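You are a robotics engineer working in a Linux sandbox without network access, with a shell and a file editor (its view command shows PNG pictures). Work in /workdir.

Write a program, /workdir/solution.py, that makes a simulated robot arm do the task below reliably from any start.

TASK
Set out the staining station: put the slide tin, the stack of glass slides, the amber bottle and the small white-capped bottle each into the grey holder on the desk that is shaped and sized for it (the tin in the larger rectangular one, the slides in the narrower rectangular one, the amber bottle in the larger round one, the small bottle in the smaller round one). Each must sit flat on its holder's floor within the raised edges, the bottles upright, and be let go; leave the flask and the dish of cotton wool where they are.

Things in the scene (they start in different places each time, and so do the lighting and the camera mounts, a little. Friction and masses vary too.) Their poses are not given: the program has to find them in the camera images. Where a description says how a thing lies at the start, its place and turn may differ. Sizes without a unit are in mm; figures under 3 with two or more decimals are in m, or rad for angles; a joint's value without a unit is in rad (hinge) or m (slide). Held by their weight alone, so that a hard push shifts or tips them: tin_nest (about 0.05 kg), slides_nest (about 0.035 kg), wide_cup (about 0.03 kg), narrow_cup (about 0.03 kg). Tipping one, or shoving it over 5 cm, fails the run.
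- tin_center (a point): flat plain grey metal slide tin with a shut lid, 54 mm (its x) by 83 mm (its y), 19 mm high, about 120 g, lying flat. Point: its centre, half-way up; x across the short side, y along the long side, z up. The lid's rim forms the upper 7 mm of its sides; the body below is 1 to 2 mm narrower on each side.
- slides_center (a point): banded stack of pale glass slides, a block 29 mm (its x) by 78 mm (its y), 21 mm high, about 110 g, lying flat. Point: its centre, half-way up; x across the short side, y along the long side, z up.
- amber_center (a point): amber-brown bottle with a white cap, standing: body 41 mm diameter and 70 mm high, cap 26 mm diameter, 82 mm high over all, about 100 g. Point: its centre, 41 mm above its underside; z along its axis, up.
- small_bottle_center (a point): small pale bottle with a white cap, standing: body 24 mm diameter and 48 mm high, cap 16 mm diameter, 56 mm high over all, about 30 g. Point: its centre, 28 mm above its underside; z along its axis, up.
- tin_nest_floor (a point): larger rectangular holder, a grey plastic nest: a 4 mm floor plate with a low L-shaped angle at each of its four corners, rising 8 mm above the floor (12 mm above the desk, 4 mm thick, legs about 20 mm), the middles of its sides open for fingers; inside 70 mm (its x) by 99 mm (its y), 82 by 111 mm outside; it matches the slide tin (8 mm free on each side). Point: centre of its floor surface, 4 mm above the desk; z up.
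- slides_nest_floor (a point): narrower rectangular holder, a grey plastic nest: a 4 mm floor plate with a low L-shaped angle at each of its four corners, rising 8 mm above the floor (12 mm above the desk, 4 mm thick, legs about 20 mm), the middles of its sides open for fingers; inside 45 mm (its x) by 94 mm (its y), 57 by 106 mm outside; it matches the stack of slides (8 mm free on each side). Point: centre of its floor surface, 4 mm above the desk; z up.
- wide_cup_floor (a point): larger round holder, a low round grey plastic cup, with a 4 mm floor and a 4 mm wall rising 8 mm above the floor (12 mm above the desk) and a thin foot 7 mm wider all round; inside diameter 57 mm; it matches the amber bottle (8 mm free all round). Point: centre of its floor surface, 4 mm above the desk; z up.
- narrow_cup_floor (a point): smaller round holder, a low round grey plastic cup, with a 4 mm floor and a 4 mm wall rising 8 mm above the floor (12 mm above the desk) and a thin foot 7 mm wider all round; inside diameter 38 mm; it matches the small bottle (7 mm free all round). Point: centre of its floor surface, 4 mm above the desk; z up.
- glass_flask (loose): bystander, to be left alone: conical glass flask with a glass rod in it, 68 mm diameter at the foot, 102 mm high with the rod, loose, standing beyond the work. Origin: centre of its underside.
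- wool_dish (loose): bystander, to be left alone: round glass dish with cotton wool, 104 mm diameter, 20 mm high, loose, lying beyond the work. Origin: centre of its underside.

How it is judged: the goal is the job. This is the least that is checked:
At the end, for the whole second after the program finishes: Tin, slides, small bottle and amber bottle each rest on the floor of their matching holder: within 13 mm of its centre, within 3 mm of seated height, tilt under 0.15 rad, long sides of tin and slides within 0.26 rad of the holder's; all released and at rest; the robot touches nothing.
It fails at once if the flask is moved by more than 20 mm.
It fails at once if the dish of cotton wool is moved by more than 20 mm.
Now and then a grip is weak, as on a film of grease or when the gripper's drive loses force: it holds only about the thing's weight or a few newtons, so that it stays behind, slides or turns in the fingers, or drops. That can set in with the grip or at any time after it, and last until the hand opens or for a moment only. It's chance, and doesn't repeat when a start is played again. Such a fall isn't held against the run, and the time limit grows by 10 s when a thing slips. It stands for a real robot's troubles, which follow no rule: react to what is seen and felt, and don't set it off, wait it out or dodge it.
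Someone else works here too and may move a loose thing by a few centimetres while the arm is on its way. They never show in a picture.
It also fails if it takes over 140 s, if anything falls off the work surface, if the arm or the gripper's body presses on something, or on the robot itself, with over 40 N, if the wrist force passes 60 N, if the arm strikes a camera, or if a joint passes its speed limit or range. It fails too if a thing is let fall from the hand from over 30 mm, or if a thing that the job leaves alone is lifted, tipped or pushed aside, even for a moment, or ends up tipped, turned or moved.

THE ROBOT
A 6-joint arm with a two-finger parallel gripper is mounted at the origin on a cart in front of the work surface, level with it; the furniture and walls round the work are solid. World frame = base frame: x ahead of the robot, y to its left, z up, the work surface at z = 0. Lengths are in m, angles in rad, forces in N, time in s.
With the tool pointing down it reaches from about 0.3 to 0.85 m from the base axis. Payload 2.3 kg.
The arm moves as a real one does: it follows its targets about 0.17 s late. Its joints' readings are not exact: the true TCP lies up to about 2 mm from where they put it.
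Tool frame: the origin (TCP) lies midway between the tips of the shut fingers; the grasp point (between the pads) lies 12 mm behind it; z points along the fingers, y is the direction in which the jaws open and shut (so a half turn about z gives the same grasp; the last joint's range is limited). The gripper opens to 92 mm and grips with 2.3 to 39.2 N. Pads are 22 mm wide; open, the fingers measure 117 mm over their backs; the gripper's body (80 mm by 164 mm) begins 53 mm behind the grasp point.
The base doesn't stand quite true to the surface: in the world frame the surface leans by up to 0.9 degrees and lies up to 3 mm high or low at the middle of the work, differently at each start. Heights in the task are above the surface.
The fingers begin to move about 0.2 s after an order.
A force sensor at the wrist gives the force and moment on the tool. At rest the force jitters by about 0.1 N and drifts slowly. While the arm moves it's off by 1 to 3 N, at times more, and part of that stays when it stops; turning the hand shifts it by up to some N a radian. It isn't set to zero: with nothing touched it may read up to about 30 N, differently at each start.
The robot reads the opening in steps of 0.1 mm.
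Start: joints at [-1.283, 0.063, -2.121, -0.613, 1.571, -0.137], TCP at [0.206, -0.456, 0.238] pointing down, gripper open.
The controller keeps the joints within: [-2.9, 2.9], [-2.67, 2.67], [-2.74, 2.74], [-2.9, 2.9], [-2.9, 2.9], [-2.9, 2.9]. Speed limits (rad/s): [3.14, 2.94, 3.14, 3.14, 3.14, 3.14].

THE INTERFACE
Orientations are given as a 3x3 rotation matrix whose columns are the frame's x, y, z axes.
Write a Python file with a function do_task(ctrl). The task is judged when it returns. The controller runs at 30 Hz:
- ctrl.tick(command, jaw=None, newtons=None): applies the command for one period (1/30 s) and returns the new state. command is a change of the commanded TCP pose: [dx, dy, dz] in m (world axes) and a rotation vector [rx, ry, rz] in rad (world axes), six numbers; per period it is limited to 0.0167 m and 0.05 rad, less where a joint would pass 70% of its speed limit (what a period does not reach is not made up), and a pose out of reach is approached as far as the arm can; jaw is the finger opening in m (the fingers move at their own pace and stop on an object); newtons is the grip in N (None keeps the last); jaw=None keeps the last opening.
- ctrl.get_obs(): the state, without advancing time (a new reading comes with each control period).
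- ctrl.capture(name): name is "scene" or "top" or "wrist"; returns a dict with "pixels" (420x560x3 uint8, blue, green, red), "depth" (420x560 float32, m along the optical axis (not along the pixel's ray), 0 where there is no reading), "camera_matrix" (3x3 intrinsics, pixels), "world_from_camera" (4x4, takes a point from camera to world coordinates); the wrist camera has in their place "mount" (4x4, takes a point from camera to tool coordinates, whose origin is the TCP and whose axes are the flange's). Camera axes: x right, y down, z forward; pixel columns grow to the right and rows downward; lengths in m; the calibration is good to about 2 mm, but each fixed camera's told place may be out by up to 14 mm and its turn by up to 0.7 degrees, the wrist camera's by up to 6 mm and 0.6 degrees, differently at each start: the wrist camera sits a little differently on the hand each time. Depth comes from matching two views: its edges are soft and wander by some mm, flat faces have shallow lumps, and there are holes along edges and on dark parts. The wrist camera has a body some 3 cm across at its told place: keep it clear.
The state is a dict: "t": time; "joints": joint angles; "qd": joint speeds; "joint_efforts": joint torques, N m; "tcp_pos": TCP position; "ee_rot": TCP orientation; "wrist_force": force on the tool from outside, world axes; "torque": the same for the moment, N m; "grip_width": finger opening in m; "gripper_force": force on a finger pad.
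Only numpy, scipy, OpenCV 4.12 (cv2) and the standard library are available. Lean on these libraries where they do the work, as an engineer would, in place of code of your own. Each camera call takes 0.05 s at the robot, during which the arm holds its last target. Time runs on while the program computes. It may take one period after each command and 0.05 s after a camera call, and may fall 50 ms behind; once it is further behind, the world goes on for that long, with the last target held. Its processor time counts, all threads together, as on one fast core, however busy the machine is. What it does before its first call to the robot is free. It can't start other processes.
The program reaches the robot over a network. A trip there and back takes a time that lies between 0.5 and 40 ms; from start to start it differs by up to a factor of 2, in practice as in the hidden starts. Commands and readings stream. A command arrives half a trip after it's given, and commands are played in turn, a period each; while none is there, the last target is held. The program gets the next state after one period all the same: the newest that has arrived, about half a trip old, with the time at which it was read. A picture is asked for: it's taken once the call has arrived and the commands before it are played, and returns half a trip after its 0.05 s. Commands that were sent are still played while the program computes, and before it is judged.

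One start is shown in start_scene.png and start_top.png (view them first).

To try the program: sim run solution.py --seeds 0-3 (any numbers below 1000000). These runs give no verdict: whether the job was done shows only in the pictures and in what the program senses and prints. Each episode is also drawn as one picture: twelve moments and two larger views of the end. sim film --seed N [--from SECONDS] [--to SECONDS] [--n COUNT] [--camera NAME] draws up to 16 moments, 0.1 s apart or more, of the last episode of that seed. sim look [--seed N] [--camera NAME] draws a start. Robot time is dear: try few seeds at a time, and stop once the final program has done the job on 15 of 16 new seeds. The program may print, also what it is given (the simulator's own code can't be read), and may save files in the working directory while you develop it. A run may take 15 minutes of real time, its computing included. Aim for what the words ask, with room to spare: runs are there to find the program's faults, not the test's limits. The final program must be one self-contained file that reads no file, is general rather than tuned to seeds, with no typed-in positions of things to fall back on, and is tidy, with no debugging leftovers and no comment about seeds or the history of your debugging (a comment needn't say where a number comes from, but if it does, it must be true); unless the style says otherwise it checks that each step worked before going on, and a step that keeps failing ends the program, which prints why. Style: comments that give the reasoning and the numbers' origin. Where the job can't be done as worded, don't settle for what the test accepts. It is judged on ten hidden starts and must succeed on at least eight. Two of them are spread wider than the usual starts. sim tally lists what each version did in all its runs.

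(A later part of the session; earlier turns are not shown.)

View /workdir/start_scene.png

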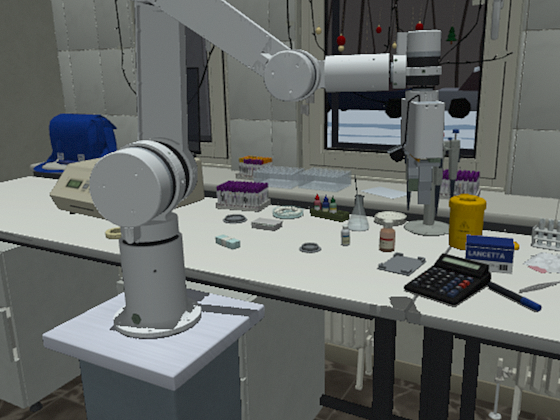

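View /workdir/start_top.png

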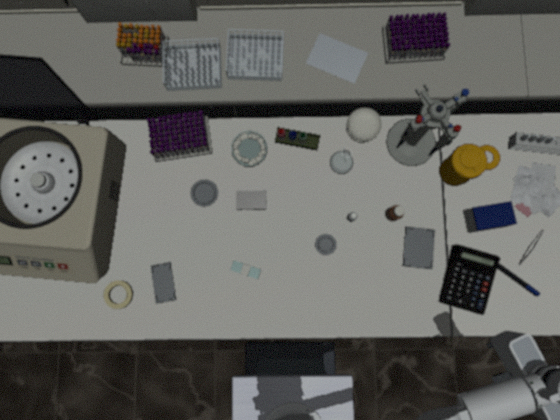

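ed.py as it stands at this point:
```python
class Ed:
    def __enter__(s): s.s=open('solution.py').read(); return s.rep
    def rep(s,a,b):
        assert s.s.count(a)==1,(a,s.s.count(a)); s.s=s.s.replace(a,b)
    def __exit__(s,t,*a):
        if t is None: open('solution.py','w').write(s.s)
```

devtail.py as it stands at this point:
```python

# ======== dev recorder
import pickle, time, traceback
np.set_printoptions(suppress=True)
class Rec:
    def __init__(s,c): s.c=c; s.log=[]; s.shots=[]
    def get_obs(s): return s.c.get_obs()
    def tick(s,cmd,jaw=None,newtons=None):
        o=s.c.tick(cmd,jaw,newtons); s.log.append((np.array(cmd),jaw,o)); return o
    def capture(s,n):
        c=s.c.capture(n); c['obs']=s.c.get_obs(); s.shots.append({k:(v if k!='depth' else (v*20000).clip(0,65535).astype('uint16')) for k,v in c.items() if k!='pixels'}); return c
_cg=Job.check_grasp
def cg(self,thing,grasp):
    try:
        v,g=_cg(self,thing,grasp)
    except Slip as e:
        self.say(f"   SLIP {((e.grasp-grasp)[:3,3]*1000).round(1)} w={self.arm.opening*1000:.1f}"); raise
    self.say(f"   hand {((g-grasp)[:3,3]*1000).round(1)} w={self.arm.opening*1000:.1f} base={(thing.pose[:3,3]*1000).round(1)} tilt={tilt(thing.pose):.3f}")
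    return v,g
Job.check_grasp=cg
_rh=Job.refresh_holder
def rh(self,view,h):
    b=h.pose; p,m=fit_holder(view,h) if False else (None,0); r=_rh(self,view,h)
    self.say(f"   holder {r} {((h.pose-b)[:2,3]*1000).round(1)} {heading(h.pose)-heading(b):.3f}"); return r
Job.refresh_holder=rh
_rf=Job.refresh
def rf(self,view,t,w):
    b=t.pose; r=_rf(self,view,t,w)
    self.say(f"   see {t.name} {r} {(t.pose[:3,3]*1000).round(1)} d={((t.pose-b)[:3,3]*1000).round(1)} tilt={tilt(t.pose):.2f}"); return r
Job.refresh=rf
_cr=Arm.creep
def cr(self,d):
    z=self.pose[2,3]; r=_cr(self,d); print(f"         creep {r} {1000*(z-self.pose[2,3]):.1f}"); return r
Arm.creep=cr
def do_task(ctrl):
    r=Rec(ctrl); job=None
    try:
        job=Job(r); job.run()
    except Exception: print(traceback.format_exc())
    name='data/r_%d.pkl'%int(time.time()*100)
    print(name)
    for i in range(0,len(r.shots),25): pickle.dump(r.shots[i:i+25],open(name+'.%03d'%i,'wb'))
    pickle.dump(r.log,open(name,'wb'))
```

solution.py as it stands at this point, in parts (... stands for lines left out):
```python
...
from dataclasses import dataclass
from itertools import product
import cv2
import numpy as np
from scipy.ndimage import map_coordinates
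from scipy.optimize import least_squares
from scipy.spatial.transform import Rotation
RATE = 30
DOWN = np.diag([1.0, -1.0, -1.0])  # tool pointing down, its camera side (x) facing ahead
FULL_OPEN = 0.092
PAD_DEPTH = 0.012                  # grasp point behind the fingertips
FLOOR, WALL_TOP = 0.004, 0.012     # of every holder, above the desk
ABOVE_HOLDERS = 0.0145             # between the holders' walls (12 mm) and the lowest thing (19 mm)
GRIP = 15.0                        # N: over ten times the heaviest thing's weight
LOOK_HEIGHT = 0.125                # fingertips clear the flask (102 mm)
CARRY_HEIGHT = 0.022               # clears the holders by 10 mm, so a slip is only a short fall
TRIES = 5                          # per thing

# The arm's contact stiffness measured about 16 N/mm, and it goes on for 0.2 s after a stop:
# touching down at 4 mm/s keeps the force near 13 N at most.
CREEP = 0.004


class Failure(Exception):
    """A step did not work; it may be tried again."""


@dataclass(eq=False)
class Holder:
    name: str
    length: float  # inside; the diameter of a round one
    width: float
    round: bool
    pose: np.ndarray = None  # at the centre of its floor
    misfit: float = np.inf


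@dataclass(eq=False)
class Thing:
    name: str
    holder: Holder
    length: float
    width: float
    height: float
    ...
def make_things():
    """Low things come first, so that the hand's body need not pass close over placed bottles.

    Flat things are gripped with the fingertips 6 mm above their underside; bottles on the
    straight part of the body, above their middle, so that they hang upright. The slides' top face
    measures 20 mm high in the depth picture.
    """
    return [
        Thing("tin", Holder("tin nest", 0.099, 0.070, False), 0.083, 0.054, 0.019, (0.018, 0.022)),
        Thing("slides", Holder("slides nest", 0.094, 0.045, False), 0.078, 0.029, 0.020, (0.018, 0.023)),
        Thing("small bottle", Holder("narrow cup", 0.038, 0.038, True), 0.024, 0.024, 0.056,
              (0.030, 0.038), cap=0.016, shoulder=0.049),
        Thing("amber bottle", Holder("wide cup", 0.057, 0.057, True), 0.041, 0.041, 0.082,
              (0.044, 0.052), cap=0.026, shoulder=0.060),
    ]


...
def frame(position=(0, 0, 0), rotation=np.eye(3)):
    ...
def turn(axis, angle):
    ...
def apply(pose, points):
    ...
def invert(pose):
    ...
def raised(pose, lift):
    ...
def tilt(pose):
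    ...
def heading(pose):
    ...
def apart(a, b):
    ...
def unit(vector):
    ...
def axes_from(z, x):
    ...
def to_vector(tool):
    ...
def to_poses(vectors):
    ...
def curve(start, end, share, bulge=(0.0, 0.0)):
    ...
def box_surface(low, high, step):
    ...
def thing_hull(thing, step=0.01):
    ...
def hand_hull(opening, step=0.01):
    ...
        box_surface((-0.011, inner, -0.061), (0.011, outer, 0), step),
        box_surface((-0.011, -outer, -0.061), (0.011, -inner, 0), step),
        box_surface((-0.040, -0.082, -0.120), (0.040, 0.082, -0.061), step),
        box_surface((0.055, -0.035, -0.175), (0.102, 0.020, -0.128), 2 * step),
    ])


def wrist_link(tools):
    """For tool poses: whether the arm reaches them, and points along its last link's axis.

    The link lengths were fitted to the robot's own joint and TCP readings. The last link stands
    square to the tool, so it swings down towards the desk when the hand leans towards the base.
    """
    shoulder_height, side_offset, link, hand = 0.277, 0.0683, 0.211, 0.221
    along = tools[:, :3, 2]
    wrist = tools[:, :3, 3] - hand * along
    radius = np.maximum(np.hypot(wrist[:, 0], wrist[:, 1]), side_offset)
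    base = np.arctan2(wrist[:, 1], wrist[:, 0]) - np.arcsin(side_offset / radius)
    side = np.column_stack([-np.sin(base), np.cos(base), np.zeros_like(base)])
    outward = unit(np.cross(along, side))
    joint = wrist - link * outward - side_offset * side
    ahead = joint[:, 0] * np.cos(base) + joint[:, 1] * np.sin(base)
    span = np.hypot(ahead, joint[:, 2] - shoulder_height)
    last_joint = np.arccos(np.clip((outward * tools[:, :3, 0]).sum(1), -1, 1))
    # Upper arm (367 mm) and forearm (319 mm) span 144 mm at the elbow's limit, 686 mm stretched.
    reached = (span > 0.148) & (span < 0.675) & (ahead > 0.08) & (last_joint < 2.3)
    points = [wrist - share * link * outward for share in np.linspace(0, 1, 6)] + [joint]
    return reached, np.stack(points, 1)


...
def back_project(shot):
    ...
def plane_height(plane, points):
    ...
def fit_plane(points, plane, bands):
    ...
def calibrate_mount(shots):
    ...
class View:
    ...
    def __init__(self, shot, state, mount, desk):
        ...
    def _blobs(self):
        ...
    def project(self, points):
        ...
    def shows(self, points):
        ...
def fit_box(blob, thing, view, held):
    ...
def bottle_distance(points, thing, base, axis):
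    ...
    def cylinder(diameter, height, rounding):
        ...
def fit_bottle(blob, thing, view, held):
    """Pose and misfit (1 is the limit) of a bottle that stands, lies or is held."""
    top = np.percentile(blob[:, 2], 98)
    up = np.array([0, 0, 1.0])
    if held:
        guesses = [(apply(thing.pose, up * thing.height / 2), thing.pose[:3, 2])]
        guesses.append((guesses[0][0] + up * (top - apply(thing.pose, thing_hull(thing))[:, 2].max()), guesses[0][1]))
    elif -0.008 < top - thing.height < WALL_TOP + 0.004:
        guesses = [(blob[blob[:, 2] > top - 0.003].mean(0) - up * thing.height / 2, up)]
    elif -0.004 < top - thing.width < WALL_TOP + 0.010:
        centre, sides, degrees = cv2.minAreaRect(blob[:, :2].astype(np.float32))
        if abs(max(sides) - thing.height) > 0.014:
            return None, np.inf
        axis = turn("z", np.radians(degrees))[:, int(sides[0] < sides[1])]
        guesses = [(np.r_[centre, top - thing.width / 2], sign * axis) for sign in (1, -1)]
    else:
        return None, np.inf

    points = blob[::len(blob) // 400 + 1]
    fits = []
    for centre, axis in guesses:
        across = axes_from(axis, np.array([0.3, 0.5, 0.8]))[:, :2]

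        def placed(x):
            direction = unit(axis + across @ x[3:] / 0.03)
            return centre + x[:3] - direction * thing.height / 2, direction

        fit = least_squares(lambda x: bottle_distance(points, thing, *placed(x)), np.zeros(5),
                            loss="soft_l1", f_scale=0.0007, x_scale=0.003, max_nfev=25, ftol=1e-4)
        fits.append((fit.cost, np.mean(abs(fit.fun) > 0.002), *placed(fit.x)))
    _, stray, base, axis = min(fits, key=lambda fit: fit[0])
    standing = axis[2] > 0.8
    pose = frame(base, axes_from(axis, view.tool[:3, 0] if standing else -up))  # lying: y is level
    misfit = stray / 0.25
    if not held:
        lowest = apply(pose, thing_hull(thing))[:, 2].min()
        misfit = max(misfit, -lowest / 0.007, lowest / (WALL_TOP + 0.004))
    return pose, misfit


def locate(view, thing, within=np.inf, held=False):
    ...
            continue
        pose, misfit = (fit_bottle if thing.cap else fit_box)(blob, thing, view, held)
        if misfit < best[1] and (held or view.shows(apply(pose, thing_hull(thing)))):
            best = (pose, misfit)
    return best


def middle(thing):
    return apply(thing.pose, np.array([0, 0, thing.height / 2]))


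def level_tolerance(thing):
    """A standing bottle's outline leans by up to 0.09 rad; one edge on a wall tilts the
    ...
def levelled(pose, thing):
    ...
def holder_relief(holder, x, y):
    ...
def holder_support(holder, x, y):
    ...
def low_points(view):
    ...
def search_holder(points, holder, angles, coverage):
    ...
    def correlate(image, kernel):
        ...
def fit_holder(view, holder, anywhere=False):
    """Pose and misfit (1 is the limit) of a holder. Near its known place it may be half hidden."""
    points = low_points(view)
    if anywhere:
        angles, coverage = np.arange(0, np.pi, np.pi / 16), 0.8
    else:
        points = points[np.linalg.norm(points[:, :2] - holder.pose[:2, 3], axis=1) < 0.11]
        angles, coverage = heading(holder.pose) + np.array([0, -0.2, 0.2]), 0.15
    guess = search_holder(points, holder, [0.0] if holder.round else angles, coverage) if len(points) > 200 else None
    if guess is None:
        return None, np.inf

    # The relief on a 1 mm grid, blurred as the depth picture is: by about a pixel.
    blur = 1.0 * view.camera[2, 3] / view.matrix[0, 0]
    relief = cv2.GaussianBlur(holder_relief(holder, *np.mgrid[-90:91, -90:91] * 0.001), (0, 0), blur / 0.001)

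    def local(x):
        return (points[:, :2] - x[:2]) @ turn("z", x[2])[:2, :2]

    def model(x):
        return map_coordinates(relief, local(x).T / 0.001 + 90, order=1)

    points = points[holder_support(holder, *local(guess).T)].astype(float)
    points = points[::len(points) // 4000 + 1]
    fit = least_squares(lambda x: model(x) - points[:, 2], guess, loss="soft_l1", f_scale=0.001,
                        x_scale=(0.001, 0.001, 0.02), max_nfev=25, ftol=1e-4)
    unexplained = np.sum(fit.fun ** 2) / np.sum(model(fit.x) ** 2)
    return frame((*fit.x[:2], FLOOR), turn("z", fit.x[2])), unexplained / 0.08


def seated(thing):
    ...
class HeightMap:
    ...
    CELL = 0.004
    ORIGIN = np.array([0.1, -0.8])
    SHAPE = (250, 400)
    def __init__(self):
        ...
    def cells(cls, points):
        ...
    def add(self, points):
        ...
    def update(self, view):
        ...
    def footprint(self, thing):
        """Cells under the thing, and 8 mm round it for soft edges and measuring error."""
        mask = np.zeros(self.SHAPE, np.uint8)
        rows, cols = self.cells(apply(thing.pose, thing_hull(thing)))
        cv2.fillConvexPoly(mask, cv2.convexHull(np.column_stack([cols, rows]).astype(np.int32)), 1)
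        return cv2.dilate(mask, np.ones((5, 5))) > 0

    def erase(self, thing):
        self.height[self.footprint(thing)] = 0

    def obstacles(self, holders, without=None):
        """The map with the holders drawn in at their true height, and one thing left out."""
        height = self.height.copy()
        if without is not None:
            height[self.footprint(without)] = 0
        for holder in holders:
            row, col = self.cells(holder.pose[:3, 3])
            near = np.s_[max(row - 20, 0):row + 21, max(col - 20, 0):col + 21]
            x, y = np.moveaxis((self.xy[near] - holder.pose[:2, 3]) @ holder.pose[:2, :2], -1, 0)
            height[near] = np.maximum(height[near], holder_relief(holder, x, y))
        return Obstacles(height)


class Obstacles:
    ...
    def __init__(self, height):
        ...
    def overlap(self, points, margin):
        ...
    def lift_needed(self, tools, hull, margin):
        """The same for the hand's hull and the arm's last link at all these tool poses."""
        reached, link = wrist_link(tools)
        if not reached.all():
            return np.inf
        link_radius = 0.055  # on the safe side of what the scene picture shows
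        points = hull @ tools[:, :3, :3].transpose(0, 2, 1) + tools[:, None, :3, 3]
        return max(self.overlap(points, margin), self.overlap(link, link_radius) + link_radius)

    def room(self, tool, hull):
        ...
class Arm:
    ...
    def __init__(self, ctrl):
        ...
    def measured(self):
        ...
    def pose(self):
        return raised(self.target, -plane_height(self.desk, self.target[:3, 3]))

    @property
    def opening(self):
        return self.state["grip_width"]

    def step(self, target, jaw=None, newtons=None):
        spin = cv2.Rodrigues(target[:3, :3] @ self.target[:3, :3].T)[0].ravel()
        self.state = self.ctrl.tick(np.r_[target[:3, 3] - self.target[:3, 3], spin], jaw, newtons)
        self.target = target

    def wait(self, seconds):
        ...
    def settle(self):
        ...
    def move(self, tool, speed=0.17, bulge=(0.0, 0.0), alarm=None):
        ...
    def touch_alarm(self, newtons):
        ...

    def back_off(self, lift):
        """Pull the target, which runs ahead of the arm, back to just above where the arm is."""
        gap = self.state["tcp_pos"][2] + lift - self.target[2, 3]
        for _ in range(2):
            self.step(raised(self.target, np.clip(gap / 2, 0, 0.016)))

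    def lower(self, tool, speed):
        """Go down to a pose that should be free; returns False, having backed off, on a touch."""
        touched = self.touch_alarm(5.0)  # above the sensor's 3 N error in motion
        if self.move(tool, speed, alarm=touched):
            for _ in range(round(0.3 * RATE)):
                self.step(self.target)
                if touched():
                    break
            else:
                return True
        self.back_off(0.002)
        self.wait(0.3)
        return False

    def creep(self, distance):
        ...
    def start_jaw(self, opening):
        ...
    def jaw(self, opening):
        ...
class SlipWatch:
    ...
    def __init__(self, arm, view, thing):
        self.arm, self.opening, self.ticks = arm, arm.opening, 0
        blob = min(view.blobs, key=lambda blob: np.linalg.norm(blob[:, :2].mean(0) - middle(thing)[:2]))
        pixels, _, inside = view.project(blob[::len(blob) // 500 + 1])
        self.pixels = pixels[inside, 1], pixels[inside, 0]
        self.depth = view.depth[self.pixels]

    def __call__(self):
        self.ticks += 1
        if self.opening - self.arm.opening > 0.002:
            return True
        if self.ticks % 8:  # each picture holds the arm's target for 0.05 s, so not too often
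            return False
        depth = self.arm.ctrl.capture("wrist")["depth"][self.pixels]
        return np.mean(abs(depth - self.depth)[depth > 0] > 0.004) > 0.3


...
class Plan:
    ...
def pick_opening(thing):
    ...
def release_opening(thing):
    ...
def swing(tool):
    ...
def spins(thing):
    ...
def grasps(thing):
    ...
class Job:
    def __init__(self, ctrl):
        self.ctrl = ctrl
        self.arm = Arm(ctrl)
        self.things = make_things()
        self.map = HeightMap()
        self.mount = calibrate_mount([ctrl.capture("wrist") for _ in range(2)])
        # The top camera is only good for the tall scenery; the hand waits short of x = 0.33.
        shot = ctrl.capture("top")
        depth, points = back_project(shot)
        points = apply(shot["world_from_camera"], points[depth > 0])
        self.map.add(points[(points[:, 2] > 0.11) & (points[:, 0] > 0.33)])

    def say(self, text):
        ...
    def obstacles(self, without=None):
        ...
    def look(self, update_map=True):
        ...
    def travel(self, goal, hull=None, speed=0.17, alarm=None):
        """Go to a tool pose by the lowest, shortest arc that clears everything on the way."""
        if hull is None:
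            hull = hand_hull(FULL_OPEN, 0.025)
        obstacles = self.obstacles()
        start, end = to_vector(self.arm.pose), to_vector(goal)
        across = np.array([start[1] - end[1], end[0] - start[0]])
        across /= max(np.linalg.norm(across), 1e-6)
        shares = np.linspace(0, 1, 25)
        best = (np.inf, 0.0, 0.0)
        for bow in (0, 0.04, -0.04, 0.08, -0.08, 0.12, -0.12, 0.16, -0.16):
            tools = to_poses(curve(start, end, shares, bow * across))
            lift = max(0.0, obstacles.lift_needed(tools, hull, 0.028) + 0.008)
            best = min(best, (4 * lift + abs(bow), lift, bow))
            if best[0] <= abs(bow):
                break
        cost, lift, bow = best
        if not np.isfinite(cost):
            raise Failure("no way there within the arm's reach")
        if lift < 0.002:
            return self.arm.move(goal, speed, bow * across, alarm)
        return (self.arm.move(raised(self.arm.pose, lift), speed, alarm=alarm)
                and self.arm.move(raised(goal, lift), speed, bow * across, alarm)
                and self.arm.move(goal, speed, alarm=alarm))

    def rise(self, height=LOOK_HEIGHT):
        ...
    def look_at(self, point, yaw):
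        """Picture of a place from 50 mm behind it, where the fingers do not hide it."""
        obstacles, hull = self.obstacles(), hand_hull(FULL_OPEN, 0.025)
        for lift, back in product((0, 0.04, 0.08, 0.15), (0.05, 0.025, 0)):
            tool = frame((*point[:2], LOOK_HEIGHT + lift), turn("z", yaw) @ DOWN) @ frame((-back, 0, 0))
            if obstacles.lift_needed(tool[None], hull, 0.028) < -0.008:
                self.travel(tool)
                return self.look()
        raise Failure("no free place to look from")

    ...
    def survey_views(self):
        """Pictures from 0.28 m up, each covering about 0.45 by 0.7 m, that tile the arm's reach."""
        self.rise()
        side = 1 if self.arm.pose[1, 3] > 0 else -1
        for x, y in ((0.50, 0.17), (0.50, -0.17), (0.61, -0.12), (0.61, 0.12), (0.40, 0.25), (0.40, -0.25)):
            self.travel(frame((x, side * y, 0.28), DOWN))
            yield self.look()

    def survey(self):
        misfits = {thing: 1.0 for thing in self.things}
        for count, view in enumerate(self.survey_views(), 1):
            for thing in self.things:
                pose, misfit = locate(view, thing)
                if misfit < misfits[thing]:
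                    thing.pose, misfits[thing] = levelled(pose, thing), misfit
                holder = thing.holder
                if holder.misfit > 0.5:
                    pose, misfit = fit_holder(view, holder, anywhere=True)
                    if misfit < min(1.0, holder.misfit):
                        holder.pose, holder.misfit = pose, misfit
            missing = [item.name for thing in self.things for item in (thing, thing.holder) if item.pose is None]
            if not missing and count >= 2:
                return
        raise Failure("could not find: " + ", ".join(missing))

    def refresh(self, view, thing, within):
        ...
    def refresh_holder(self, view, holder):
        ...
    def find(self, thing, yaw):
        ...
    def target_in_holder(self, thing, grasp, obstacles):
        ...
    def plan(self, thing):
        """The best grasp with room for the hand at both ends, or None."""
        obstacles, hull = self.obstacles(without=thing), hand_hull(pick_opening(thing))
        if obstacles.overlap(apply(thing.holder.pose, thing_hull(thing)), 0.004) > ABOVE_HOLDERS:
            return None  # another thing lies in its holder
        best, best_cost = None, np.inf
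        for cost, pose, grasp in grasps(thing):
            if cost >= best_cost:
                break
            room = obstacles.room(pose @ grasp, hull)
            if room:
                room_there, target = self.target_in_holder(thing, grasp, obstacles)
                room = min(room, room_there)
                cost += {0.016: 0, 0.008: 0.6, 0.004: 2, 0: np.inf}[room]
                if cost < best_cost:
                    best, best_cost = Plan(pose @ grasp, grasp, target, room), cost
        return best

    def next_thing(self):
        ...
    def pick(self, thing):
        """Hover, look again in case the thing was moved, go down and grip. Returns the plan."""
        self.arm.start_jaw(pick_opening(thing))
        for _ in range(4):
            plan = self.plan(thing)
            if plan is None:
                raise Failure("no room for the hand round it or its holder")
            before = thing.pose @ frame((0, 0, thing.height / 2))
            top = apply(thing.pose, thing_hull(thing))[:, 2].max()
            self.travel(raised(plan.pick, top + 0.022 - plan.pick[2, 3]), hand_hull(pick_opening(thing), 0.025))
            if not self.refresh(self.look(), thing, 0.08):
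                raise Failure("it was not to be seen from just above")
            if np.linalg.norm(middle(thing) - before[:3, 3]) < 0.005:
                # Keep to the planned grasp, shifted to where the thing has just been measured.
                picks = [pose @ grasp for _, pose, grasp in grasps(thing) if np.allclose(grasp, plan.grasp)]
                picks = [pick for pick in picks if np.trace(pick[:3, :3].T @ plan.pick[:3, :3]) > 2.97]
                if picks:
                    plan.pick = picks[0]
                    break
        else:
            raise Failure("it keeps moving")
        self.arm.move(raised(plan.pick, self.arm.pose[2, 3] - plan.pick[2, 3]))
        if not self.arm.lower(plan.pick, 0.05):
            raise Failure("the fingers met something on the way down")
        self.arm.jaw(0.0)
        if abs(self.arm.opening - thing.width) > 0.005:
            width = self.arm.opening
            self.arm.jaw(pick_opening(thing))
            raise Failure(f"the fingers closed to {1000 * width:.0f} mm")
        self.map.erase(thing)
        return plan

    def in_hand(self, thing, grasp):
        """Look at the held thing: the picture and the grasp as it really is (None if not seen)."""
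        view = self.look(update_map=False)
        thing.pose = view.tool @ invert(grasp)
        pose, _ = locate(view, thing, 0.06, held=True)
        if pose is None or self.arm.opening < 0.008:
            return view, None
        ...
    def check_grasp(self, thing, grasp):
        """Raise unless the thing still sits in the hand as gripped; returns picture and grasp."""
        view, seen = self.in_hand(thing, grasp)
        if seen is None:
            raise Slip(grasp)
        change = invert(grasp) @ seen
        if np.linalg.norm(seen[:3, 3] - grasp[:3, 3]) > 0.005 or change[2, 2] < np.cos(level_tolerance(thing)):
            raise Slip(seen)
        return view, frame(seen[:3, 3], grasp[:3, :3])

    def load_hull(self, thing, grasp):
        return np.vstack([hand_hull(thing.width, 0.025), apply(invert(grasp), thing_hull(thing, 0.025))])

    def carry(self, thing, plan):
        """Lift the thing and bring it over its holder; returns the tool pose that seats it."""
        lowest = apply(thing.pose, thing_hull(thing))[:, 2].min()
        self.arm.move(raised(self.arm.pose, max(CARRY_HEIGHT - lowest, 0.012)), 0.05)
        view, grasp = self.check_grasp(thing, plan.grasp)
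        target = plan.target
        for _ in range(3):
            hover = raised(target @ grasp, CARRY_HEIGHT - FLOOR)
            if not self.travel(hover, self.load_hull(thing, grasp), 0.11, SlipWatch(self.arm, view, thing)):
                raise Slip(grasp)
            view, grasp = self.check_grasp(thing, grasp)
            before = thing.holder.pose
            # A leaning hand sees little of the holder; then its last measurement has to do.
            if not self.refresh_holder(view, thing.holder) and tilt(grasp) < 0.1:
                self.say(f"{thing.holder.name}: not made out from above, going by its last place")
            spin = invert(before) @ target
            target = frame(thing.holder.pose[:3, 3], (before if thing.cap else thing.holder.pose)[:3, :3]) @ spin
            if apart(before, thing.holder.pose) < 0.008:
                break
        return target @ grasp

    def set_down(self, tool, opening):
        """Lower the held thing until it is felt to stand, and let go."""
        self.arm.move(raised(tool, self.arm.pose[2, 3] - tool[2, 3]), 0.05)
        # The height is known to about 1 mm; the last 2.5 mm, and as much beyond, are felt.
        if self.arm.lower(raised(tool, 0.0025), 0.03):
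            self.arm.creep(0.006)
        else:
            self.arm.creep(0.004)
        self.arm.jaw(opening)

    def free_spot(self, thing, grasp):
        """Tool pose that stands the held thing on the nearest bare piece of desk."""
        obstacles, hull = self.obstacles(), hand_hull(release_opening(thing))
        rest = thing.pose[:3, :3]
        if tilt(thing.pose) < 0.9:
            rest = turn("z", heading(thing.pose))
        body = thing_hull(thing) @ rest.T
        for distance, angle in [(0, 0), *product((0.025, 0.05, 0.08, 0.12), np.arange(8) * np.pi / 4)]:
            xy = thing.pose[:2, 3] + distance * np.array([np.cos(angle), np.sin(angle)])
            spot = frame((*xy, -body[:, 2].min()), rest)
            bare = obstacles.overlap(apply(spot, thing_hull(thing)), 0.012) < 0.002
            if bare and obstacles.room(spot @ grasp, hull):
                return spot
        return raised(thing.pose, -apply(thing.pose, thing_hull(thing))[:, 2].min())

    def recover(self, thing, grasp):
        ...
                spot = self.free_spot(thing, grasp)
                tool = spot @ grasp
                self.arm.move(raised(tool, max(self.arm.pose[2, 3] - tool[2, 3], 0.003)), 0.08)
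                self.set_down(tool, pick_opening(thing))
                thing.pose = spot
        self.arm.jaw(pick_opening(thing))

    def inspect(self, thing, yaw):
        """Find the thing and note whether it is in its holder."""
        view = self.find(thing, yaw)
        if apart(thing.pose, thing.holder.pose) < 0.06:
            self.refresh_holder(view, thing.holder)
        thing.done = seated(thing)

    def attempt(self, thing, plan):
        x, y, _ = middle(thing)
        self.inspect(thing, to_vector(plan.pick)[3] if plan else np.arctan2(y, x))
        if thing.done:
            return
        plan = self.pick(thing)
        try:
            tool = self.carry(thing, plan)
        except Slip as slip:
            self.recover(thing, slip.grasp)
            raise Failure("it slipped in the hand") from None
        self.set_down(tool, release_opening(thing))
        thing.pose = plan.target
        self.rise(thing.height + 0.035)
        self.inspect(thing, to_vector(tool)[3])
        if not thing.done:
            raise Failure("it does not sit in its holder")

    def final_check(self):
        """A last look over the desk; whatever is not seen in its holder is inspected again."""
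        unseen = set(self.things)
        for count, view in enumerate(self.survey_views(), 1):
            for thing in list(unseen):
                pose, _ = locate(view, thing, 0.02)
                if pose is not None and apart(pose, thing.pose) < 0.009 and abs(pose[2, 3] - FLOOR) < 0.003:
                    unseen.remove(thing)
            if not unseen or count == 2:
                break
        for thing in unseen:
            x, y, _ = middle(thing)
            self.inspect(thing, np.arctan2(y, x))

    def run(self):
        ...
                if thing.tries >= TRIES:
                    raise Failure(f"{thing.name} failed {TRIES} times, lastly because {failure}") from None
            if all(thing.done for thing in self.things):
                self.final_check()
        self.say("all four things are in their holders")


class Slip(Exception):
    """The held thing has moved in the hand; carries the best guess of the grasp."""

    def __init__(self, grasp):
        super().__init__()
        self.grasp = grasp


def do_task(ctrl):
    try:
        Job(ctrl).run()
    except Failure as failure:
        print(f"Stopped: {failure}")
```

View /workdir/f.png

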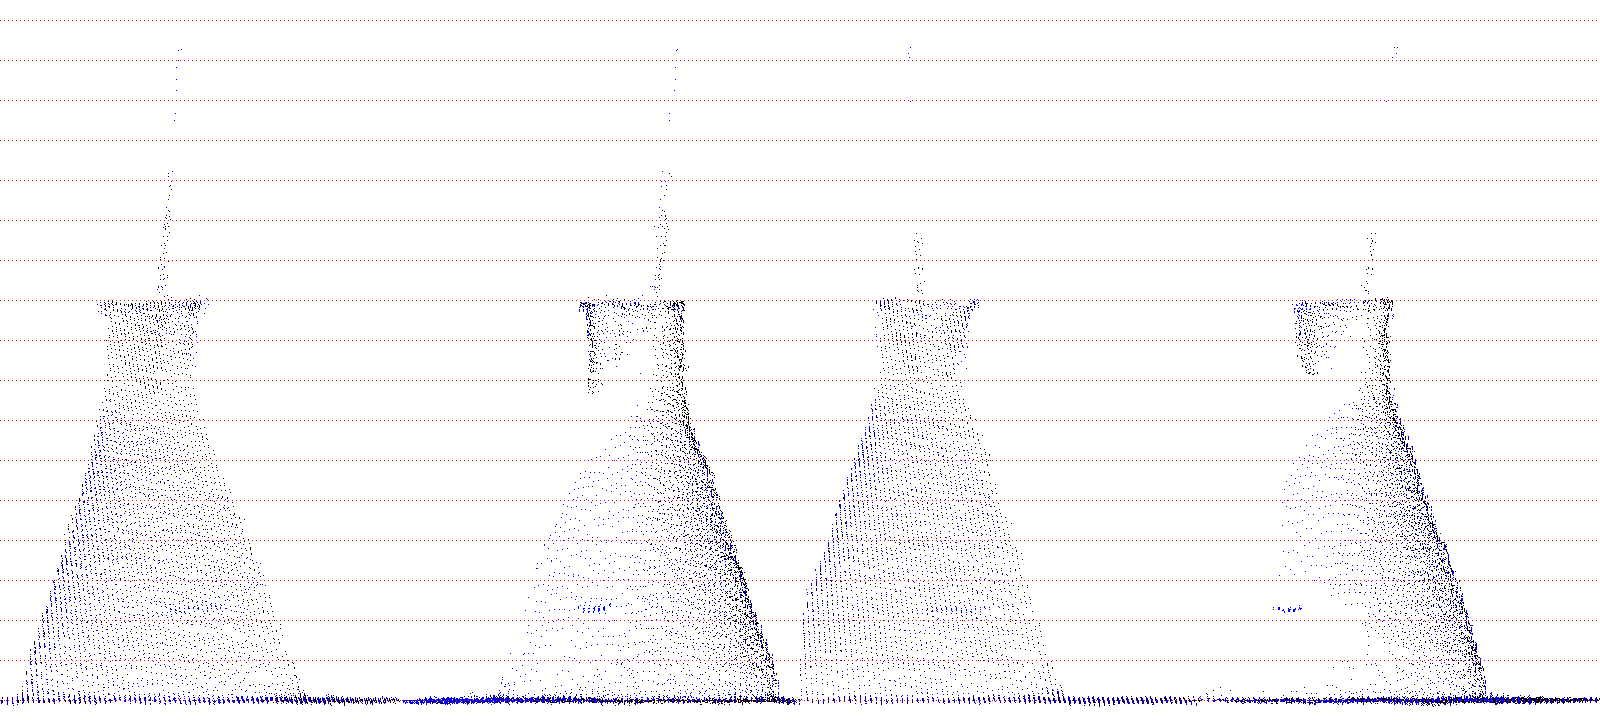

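```bash
cd /workdir; rm -f data/r_*; python3 - <<'E'
from ed import Ed
with Ed() as rep:
    rep("LOOK_HEIGHT = 0.125                # fingertips clear the flask (102 mm)","LOOK_HEIGHT = 0.125                # fingertips well above the tallest thing (82 mm)")
    rep('''@dataclass(eq=False)
class Holder:''','''class Slip(Failure):
    """The held thing has moved in the hand, or the grip has gone weak."""

    def __init__(self):
        super().__init__("it slipped in the hand")


@dataclass(eq=False)
class Holder:''')
    rep('''class Slip(Exception):
    """The held thing has moved in the hand; carries the best guess of the grasp."""

    def __init__(self, grasp):
        super().__init__()
        self.grasp = grasp


''','')
    rep("0.019, (0.018, 0.022)),","0.019,\n              (0.018, 0.022, 0.026)),")
    rep("0.020, (0.018, 0.023)),","0.020,\n              (0.018, 0.022, 0.026)),")
    # reach slack
    rep("def wrist_link(tools):","def wrist_link(tools, passing=False):")
    rep('''    square to the tool, so it swings down towards the desk when the hand leans towards the base.
''','''    square to the tool, so it swings down towards the desk when the hand leans towards the base.
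    Poses only `passing` on the way to another get a little more of the joints' range.
''')
    rep('''    reached = (span > 0.148) & (span < 0.675) & (ahead > 0.08) & (last_joint < 2.3)
''','''    spare = 0.0 if passing else 0.004
    reached = (span > 0.144 + spare) & (span < 0.68 - spare) & (ahead > 0.08)
    reached &= last_joint < (2.6 if passing else 2.3)
''')
    rep("reached, link = wrist_link(tools)","reached, link = wrist_link(tools, passing=len(tools) > 1)")
    rep("unexplained / 0.08","unexplained / 0.11")
    # rod
    rep('''            height[self.footprint(without)] = 0
''','''            height[self.footprint(without)] = 0
        # The flask's rod hardly shows in depth, but stray points put its tip 165 mm high, just
        # outside the 100 mm neck. So all that is taller than a bottle in its cup counts as that.
        height = np.maximum(height, cv2.dilate((height > 0.094) * np.float32(0.17), np.ones((3, 3))))
''')
    rep('''    def erase(self, thing):
        self.height[self.footprint(thing)] = 0
''','''    def erase(self, thing):
        self.height[self.footprint(thing)] = 0

    def draw(self, thing):
        self.add(apply(thing.pose, thing_hull(thing, self.CELL)))
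''')
    rep('''        # The top camera is only good for the tall scenery; the hand waits short of x = 0.33.
''','''        # The top camera may be 30 mm out, so it only supplies the scenery that is too tall or
        # too far off for the wrist survey. The hand itself waits short of x = 0.33.
''')
    rep('''        self.map.add(points[(points[:, 2] > 0.11) & (points[:, 0] > 0.33)])''','''        lowest = np.where(np.hypot(points[:, 0], points[:, 1]) > 0.8, 0.03, 0.11)
        self.map.add(points[(points[:, 2] > lowest) & (points[:, 0] > 0.33)])''')
    # travel
    rep('''            hull = hand_hull(FULL_OPEN, 0.025)
        obstacles = self.obstacles()
        start''','''            hull = hand_hull(FULL_OPEN, COARSE)
        obstacles = self.obstacles()
        start''')
    rep('''        shares = np.linspace(0, 1, 25)
        best = (np.inf, 0.0, 0.0)
        for bow in (0, 0.04, -0.04, 0.08, -0.08, 0.12, -0.12, 0.16, -0.16):
            tools = to_poses(curve(start, end, shares, bow * across))
            lift = max(0.0, obstacles.lift_needed(tools, hull, 0.028) + 0.008)
            best = min(best, (4 * lift + abs(bow), lift, bow))
            if best[0] <= abs(bow):
                break
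        cost, lift, bow = best
''','''        shares = np.linspace(0, 1, 16 + int(np.linalg.norm(end[:2] - start[:2]) / 0.025))
        # Things may be moved by a few centimetres meanwhile, so a wide berth is worth a detour.
        margins = ((0.048, 0.0), (0.032, 0.06), (0.020, 0.18))
        best = (np.inf, 0.0, 0.0)
        for bow, (margin, penalty) in product((0, 0.04, -0.04, 0.08, -0.08, 0.13, -0.13), margins):
            if abs(bow) + penalty < best[0]:
                tools = to_poses(curve(start, end, shares, bow * across))
                lift = max(0.0, obstacles.lift_needed(tools, hull, margin) + 0.008)
                best = min(best, (4 * lift + abs(bow) + penalty, lift, bow))
        cost, lift, bow = best
''')
    rep("TRIES = 5 ","COARSE = 0.016                     # spacing of hull points for checks with a wide margin\nTRIES = 5 ")
    rep("self.obstacles(), hand_hull(FULL_OPEN, 0.025)","self.obstacles(), hand_hull(FULL_OPEN, COARSE)")
    rep('''        for lift, back in product((0, 0.04, 0.08, 0.15), (0.05, 0.025, 0)):''','''        for lift, back in product((0, 0.06, 0.12, 0.18), (0.05, 0.025, 0.075, 0)):''')
    rep("hull, 0.028) < -0.008:","hull, 0.02) < -0.008:")
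    rep("hand_hull(pick_opening(thing), 0.025))","hand_hull(pick_opening(thing), COARSE))")
    rep("hand_hull(thing.width, 0.025), apply(invert(grasp), thing_hull(thing, 0.025))","hand_hull(thing.width, COARSE), apply(invert(grasp), thing_hull(thing, COARSE))")
    rep('''        side = 1 if self.arm.pose[1, 3] > 0 else -1
        for x, y in ((0.50, 0.17), (0.50, -0.17), (0.61, -0.12), (0.61, 0.12), (0.40, 0.25), (0.40, -0.25)):
''','''        self.arm.start_jaw(0.0)  # shut fingers hide the least
        side = 1 if self.arm.pose[1, 3] > 0 else -1
        for x, y in ((0.47, 0.19), (0.64, 0), (0.47, -0.19), (0.57, -0.24), (0.44, 0), (0.57, 0.24)):
''')
    rep('''that tile the arm's reach."""''','''that tile the arm's reach.

        The first three cover it once; the others are for what was cut off or hidden in those.
        """''')
    rep("if not missing and count >= 2:","if not missing and count >= 3:")
    rep('''                    if misfit < min(1.0, holder.misfit):
''','''                    # The narrow nest half fits into the wide one, which is searched for first.
                    wide = self.things[0].holder
                    if misfit < min(1.0, holder.misfit) and not (
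                            holder is not wide and wide.pose is not None and apart(pose, wide.pose) < 0.05):
''')
    rep("if not unseen or count == 2:","if not unseen or count == 3:")
    rep("thing_hull(thing)), 0.004) > ABOVE_HOLDERS:","thing_hull(thing)), 0.004) > WALL_TOP:")
    # lower with alarm
    rep('''    def lower(self, tool, speed):
        """Go down to a pose that should be free; returns False, having backed off, on a touch."""
        touched = self.touch_alarm(5.0)  # above the sensor's 3 N error in motion
        if self.move(tool, speed, alarm=touched):
            for _ in range(round(0.3 * RATE)):
                self.step(self.target)
                if touched():
                    break
''','''    def lower(self, tool, speed, alarm=lambda: False):
        """Go down to a pose that should be free; on a touch or alarm, back off and return False."""
        touched = self.touch_alarm(5.0)  # above the sensor's 3 N error in motion
        if self.move(tool, speed, alarm=lambda: touched() or alarm()):
            for _ in range(round(0.3 * RATE)):
                self.step(self.target)
                if touched() or alarm():
                    break
''')
    rep('''    def step(self, target, jaw''','''    @property
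    def grip_is_weak(self):
        return self.state["gripper_force"] < GRIP / 2

    def step(self, target, jaw''')
    rep('''        if self.opening - self.arm.opening > 0.002:
            return True
''','''        self.weak = self.weak + 1 if self.arm.grip_is_weak else 0
        if self.opening - self.arm.opening > 0.002 or self.weak >= 3:
            return True
''')
    rep("self.arm, self.opening, self.ticks = arm, arm.opening, 0","self.arm, self.opening, self.ticks, self.weak = arm, arm.opening, 0, 0")
    rep('''        self.arm.jaw(0.0)
        if abs(self.arm.opening - thing.width) > 0.005:
            width = self.arm.opening
            self.arm.jaw(pick_opening(thing))
            raise Failure(f"the fingers closed to {1000 * width:.0f} mm")
        self.map.erase(thing)
        return plan
''','''        self.grip(thing)
        self.map.erase(thing)
        return plan

    def grip(self, thing):
        """Close on the thing, once more if the grip feels weak."""
        for _ in range(2):
            self.arm.jaw(0.0)
            width, force = self.arm.opening, self.arm.state["gripper_force"]
            fits = abs(width - thing.width) < 0.005
            if fits and not self.arm.grip_is_weak:
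                return
            self.arm.jaw(pick_opening(thing))
            if not fits:
                break
        raise Failure(f"the fingers closed to {1000 * width:.0f} mm with {force:.0f} N")
''')
    rep('''        if seen is None:
            raise Slip(grasp)
        change = invert(grasp) @ seen
        if np.linalg.norm(seen[:3, 3] - grasp[:3, 3]) > 0.005 or change[2, 2] < np.cos(level_tolerance(thing)):
            raise Slip(seen)
''','''        if seen is None or self.arm.grip_is_weak:
            raise Slip
        turned = (seen @ invert(grasp))[2, 2] < np.cos(level_tolerance(thing))
        if turned or np.linalg.norm(seen[:3, 3] - grasp[:3, 3]) > 0.005:
            raise Slip
''')
    rep("                raise Slip(grasp)\n","                raise Slip\n")
    rep('''        self.arm.move(raised(tool, self.arm.pose[2, 3] - tool[2, 3]), 0.05)
        # The height is known to about 1 mm; the last 2.5 mm, and as much beyond, are felt.
        if self.arm.lower(raised(tool, 0.0025), 0.03):
            self.arm.creep(0.006)
        else:
            self.arm.creep(0.004)
        self.arm.jaw(opening)
''','''        width = self.arm.opening

        def dropped():  # then the closing fingers must not be driven down onto it
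            return width - self.arm.opening > 0.003

        self.arm.move(raised(tool, self.arm.pose[2, 3] - tool[2, 3]), 0.05)
        # The height is known to about 1 mm; the last 2.5 mm, and a little beyond, are felt.
        if not dropped():
            self.arm.lower(raised(tool, 0.0025), 0.03, dropped)
        if not dropped():
            self.arm.creep(0.006)
        self.arm.jaw(opening)
''')
    a=open('solution.py').read()
    i=a.index("    def free_spot(");j=a.index("    def inspect(")
    rep(a[i:j],'''    def resting_place(self, thing, grasp, target):
        """Where to stand a slipping thing: its holder if near, else the nearest bare desk."""
        obstacles, hull = self.obstacles(), hand_hull(pick_opening(thing))
        if apart(thing.pose, target) < 0.04 and obstacles.room(target @ grasp, hull):
            return target
        rest = turn("z", heading(thing.pose)) if tilt(thing.pose) < 0.9 else thing.pose[:3, :3]
        height = -underside(thing, frame(rotation=rest))
        for distance, angle in [(0, 0), *product((0.025, 0.05, 0.08, 0.12), np.arange(8) * np.pi / 4)]:
            xy = thing.pose[:2, 3] + distance * np.array([np.cos(angle), np.sin(angle)])
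            spot = frame((*xy, height), rest)
            bare = obstacles.overlap(apply(spot, thing_hull(thing)), 0.016) < 0.002
            if bare and obstacles.room(spot @ grasp, hull):
                return spot
        return raised(thing.pose, obstacles.overlap(apply(thing.pose, thing_hull(thing)), 0.004))

    def recover(self, thing, plan):
        """A grip that has slipped is not to be trusted: put the thing down, to be gripped anew."""
        _, grasp = self.in_hand(thing, plan.grasp)
        if self.arm.opening > 0.008:
            if grasp is None:  # felt but not made out: the lowering will stop at a touch
                grasp = plan.grasp
            standing = underside(thing, thing.pose) < 0.003 and tilt(thing.pose) < level_tolerance(thing)
            if not standing:
                spot = self.resting_place(thing, grasp, plan.target)
                self.travel(raised(spot @ grasp, 0.010), self.load_hull(thing, grasp), 0.11)
                self.set_down(spot @ grasp, pick_opening(thing))
                thing.pose = spot
        self.arm.jaw(pick_opening(thing))

''')
    rep('''        except Slip as slip:
            self.recover(thing, slip.grasp)
            raise Failure("it slipped in the hand") from None
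''','''        except Failure:
            self.recover(thing, plan)
            raise
''')
    rep('''        thing.pose = plan.target
        self.rise(''','''        thing.pose = plan.target
        self.map.draw(thing)
        self.rise(''')
    rep('''def middle(thing):''','''def underside(thing, pose):
    """Height of the thing's lowest point at this pose."""
    return apply(pose, thing_hull(thing))[:, 2].min()


def middle(thing):''')
    rep("lowest = apply(pose, thing_hull(thing))[:, 2].min()\n        misfit","lowest = underside(thing, pose)\n        misfit")
    rep('''        lowest = apply(thing.pose, thing_hull(thing))[:, 2].min()
        self.arm.move(raised(self.arm.pose, max(CARRY_HEIGHT - lowest, 0.012)), 0.05)''','''        self.arm.move(raised(self.arm.pose, max(CARRY_HEIGHT - underside(thing, thing.pose), 0.012)), 0.05)''')
    rep('''        target = plan.target
        for _ in range(3):
            hover = raised(target @ grasp''','''        for _ in range(3):
            hover = raised(plan.target @ grasp''')
    rep('''            spin = invert(before) @ target
            target = frame(thing.holder.pose[:3, 3], (before if thing.cap else thing.holder.pose)[:3, :3]) @ spin
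''','''            plan.target = thing.holder.pose @ invert(before) @ plan.target
''')
    rep("        return target @ grasp\n","        return plan.target @ grasp\n")
    rep('''    return frame((*fit.x[:2], FLOOR), turn("z", fit.x[2])), unexplained''','''    return frame((*fit.x[:2], FLOOR), turn("z", 0 if holder.round else fit.x[2])), unexplained''')
s=open('devtail.py').read()
s=s.replace('''{((e.grasp-grasp)[:3,3]*1000).round(1)} w={self.arm.opening*1000:.1f}"''','''base={(thing.pose[:3,3]*1000).round(1)} tilt={tilt(thing.pose):.3f} w={self.arm.opening*1000:.1f}"''')
s=s.replace("def do_task(ctrl):",'''_ih=Job.recover
def rc(self,thing,plan):
    self.say(f"   recover from w={self.arm.opening*1000:.1f} g={self.arm.state['gripper_force']:.1f} tcp={(self.arm.pose[:3,3]*1000).round()}")
    _ih(self,thing,plan)
    self.say(f"   recovered base={(thing.pose[:3,3]*1000).round(1)} tilt={tilt(thing.pose):.3f}")
Job.recover=rc
_pl=Job.pick
def pk(self,thing):
    p=_pl(self,thing); self.say(f"   picked {thing.name} room={p.room} pick={to_vector(p.pick).round(2)} place={to_vector(p.target@p.grasp).round(2)}"); return p
Job.pick=pk
def do_task(ctrl):''')
open('devtail.py','w').write(s)
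E
cat > inj1.py <<'E'

# ======== fault injection: topple each bottle once before it is fetched
_att=Job.attempt
import random
def att(self,thing,plan):
    if thing.cap and not getattr(thing,'toppled',False):
        thing.toppled=True
        x,y,_=middle(thing); self.inspect(thing,np.arctan2(y,x)); plan=self.pick(thing)
        ob=self.obstacles(); self.arm.move(raised(self.arm.pose,.02))
        angs=list(np.arange(12)*np.pi/6); random.Random(int(x*1e3)).shuffle(angs)
        for a in angs:
          for s in spins(thing)[:1]:
            g=plan.grasp
            yaw=heading(thing.pose)
            for sg in (1,-1):
                d=a if sg>0 else a+np.pi
                p=frame(thing.pose[:3,3],turn('z',d)@turn('y',.55*sg)); p=raised(p,-underside(thing,p)+.001)
                lie=frame(thing.pose[:3,3]+[.025*np.cos(a),.025*np.sin(a),thing.width/2],turn('z',a)@turn('y',np.pi/2))
                if swing(p@g)<2 and ob.room(p@g,hand_hull(.07))>.005 and ob.overlap(apply(lie,thing_hull(thing)),.016)<.002:
                    self.travel(raised(p@g,.01),self.load_hull(thing,g)); self.arm.move(p@g,.03); self.arm.settle(); self.arm.jaw(.08); self.arm.wait(.5); self.rise()
                    self.say(f"TOPPLED {thing.name} towards {a:.2f}"); thing.pose=lie
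                    return _att(self,thing,None)
    return _att(self,thing,plan)
Job.attempt=att
_mk=make_things
_run=Job.survey
def sv(self):
    _run(self); self.things=self.things[2:]+self.things[:2]
    for t in self.things[2:]: t.done=True
    self.final_check=lambda:None
Job.survey=sv
E
cat solution.py devtail.py inj1.py > dev.py; sim run dev.py --seeds 8-10 > o1.txt; cut -c1-170 o1.txt
```

```text
seed 8: ran (59.08 s, 1.06 s of it while the program computed)
  peaks (forces smoothed over 0.04 s; joint_speed as a share of its limit): {'wrist_N': 3.34, 'joint_speed': 0.69}
  printed:
     10.2 s     see small bottle True [597.7  -1.7   0.1] d=[2.3 2.3 0. ] tilt=0.00
     11.7 s     see small bottle True [598.2  -1.1   0.1] d=[0.5 0.6 0.1] tilt=0.00
     14.1 s     picked small bottle room=0.016 pick=[ 0.6  -0.    0.02 -0.    0.    0.  ] place=[0.71 0.02 0.02 0.   0.   0.  ]
     19.5 s  TOPPLED small bottle towards 1.05
     21.5 s     see small bottle True [607.3  12.8  12.5] d=[-3.4 -7.7  0.3] tilt=1.55
     21.6 s  small bottle: no room for the hand round it or its holder
     24.1 s     see amber bottle True [ 607.6 -316.2   -0.1] d=[3.9 0.9 0.1] tilt=0.00
     25.7 s     see amber bottle True [ 607.8 -315.4    0. ] d=[0.1 0.7 0.1] tilt=0.00
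     28.2 s     picked amber bottle room=0.016 pick=[ 0.61 -0.32  0.03 -0.48  0.    0.  ] place=[0.57 0.15 0.04 0.   0.   0.  ]
     33.0 s  TOPPLED amber bottle towards 3.14
     34.6 s     see amber bottle True [ 562.  -383.7   21.1] d=[-20.8 -68.3   0.6] tilt=1.54
     36.3 s     see amber bottle True [ 563.3 -383.7   21.1] d=[ 1.4  0.  -0. ] tilt=1.54
     38.6 s     picked amber bottle room=0.008 pick=[ 0.53 -0.38  0.01 -0.13 -0.5   0.  ] place=[0.56 0.14 0.04 0.52 1.1  0.  ]
     39.6 s     hand [ 0.2  0.  -0.1] w=40.0 base=[ 563.4 -384.2   44. ] tilt=1.544
     48.6 s     hand [-0.1  0.1 -0.5] w=40.0 base=[566.8 145.8  22.6] tilt=0.008
     48.6 s     holder False [0. 0.] 0.000
             creep True 1.6
     54.1 s     see amber bottle True [565.6 143.7   3.9] d=[-1.1 -2.8 -0.1] tilt=0.00
     54.1 s     holder True [ 0.4 -2.4] 0.000
     54.1 s  amber bottle: seated, 1.6 mm off centre
     55.7 s     see small bottle True [607.7  12.4  12.3] d=[ 0.4 -0.4 -0.1] tilt=1.55
     55.8 s  small bottle: no room for the hand round it or its holder
     56.3 s     see small bottle True [607.6  12.4  12.3] d=[-0.1  0.1 -0.1] tilt=1.55
     56.4 s  small bottle: no room for the hand round it or its holder
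     56.9 s     see small bottle True [607.5  12.8  12.1] d=[-0.2  0.3 -0.2] tilt=1.56
     57.0 s  small bottle: no room for the hand round it or its holder
     57.6 s     see small bottle True [607.6  12.8  12.2] d=[ 0.2 -0.   0.1] tilt=1.55
     57.7 s  small bottle: no room for the hand round it or its holder
    Traceback (most recent call last):
      File "/workdir/dev.py", line 1228, in do_task
        job=Job(r); job.run()
                    ~~~~~~~^^
      File "/workdir/dev.py", line 1170, in run
        raise Failure(f"{thing.name} failed {TRIES} times, lastly because {failure}") from None
    program.Failure: small bottle failed 5 times, lastly because no room for the hand round it or its holder
    
    data/r_179922348874.pkl
seed 9: ran (58.83 s, 0.95 s of it while the program computed)
  peaks (forces smoothed over 0.04 s; joint_speed as a share of its limit): {'wrist_N': 2.47, 'joint_speed': 0.52}; upsets: ['tin was moved 22 mm at 10.0 s']
  printed:
     10.6 s     see small bottle True [466.3 -75.2  -0. ] d=[ 0.6  0.9 -0.2] tilt=0.00
     12.1 s     see small bottle True [466.4 -74.6   0.2] d=[0.2 0.6 0.2] tilt=0.00
     14.4 s     picked small bottle room=0.016 pick=[ 0.47 -0.07  0.02  0.37  0.    0.  ] place=[0.48 0.12 0.02 0.   0.   0.  ]
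     20.1 s  TOPPLED small bottle towards 3.67
     21.9 s     see small bottle True [454.5 -81.8  12. ] d=[ 9.7  5.3 -0.2] tilt=1.55
     22.0 s  small bottle: no room for the hand round it or its holder
     24.6 s     see amber bottle True [487.7 288.4  -0.1] d=[-0.6  0.5  0.1] tilt=0.00
     26.0 s     see amber bottle True [487.5 288.3  -0. ] d=[-0.2 -0.1  0. ] tilt=0.00
     28.6 s     picked amber bottle room=0.016 pick=[0.49 0.29 0.03 0.53 0.   0.  ] place=[0.64 0.06 0.04 0.   0.   0.  ]
     33.9 s  TOPPLED amber bottle towards 4.71
     36.1 s     see amber bottle True [521.9 250.2  21. ] d=[ 34.4 -13.1   0.6] tilt=1.54
     38.6 s     see amber bottle False [521.9 250.2  21. ] d=[0. 0. 0.] tilt=1.54
     38.6 s  amber bottle: it was not to be seen from just above
     41.2 s     see amber bottle True [521.4 251.8  21. ] d=[-0.5  1.6  0. ] tilt=1.54
     43.1 s     see amber bottle False [521.4 251.8  21. ] d=[0. 0. 0.] tilt=1.54
     43.1 s  amber bottle: it was not to be seen from just above
     45.8 s     see amber bottle True [521.3 251.5  21.1] d=[-0.1 -0.3  0. ] tilt=1.54
     47.6 s     see amber bottle False [521.3 251.5  21.1] d=[0. 0. 0.] tilt=1.54
     47.6 s  amber bottle: it was not to be seen from just above
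     50.2 s     see amber bottle True [521.5 251.6  21. ] d=[ 0.2  0.1 -0. ] tilt=1.54
     52.1 s     see amber bottle False [521.5 251.6  21. ] d=[0. 0. 0.] tilt=1.54
     52.1 s  amber bottle: it was not to be seen from just above
     54.7 s     see amber bottle True [521.6 251.6  21. ] d=[ 0.1 -0.1  0. ] tilt=1.54
     56.5 s     see amber bottle False [521.6 251.6  21. ] d=[0. 0. 0.] tilt=1.54
     56.5 s  amber bottle: it was not to be seen from just above
    Traceback (most recent call last):
      File "/workdir/dev.py", line 1228, in do_task
        job=Job(r); job.run()
                    ~~~~~~~^^
      File "/workdir/dev.py", line 1170, in run
        raise Failure(f"{thing.name} failed {TRIES} times, lastly because {failure}") from None
    program.Failure: amber bottle failed 5 times, lastly because it was not to be seen from just above
    
    data/r_179922346415.pkl
seed 10: ran (65.08 s, 1.43 s of it while the program computed)
  peaks (forces smoothed over 0.04 s; joint_speed as a share of its limit): {'wrist_N': 1.49, 'joint_speed': 0.61}
  printed:
     11.6 s     see small bottle True [ 531.6 -267.4    0.1] d=[ 1.7 -2.4 -0.1] tilt=0.00
     13.1 s     see small bottle True [ 532.2 -267.1    0.1] d=[ 0.7  0.4 -0. ] tilt=0.00
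     15.4 s     picked small bottle room=0.016 pick=[ 0.53 -0.27  0.02 -0.46  0.    0.  ] place=[ 0.68 -0.23  0.02  0.    0.    0.  ]
     20.2 s  TOPPLED small bottle towards 2.62
     21.6 s     see small bottle True [ 519.9 -261.8   12.3] d=[ 9.3 -7.2  0.2] tilt=1.54
     21.8 s  small bottle: no room for the hand round it or its holder
     25.3 s     see amber bottle True [604.9 322.2  -0.2] d=[ 0.7 -1.9  0. ] tilt=0.00
     26.8 s     see amber bottle True [605.  322.   -0.1] d=[ 0.  -0.2  0. ] tilt=0.00
     29.4 s     picked amber bottle room=0.016 pick=[0.6  0.32 0.03 0.49 0.   0.  ] place=[ 0.49  0.38  0.04 -1.05  0.    0.  ]
     35.2 s  TOPPLED amber bottle towards 5.76
     37.3 s     see amber bottle True [650.2 326.7  21. ] d=[23.6 17.1  0.6] tilt=1.56
     37.4 s  amber bottle: no room for the hand round it or its holder
     41.0 s     see small bottle True [ 520.4 -261.6   12.1] d=[ 0.6  0.2 -0.2] tilt=1.55
     41.1 s  small bottle: no room for the hand round it or its holder
     44.8 s     see amber bottle True [650.8 327.   21.1] d=[0.6 0.3 0.1] tilt=1.55
     44.9 s  amber bottle: no room for the hand round it or its holder
     48.6 s     see small bottle True [ 519.4 -261.2   12.3] d=[-1.   0.4  0.2] tilt=1.54
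     48.7 s  small bottle: no room for the hand round it or its holder
     52.3 s     see amber bottle True [650.7 327.   21. ] d=[-0.1  0.  -0. ] tilt=1.55
     52.5 s  amber bottle: no room for the hand round it or its holder
     56.1 s     see small bottle True [ 520.1 -261.7   12.1] d=[ 0.6 -0.5 -0.2] tilt=1.55
     56.2 s  small bottle: no room for the hand round it or its holder
     59.9 s     see amber bottle True [650.8 326.9  20.9] d=[ 0.1 -0.1 -0.2] tilt=1.56
     60.0 s  amber bottle: no room for the hand round it or its holder
     63.6 s     see small bottle True [ 519.4 -261.6   12.1] d=[-0.6  0.1  0. ] tilt=1.55
     63.7 s  small bottle: no room for the hand round it or its holder
    Traceback (most recent call last):
      File "/workdir/dev.py", line 1228, in do_task
        job=Job(r); job.run()
                    ~~~~~~~^^
      File "/workdir/dev.py", line 1170, in run
        raise Failure(f"{thing.name} failed {TRIES} times, lastly because {failure}") from None
    program.Failure: small bottle failed 5 times, lastly because no room for the hand round it or its holder
    
    data/r_179922346237.pkl
seed 8 drawn, picture: /workdir/pics/film_17_8.png
seed 9 drawn, picture: /workdir/pics/film_17_9.png
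seed 10 drawn, picture: /workdir/pics/film_17_10.png
3 run
```

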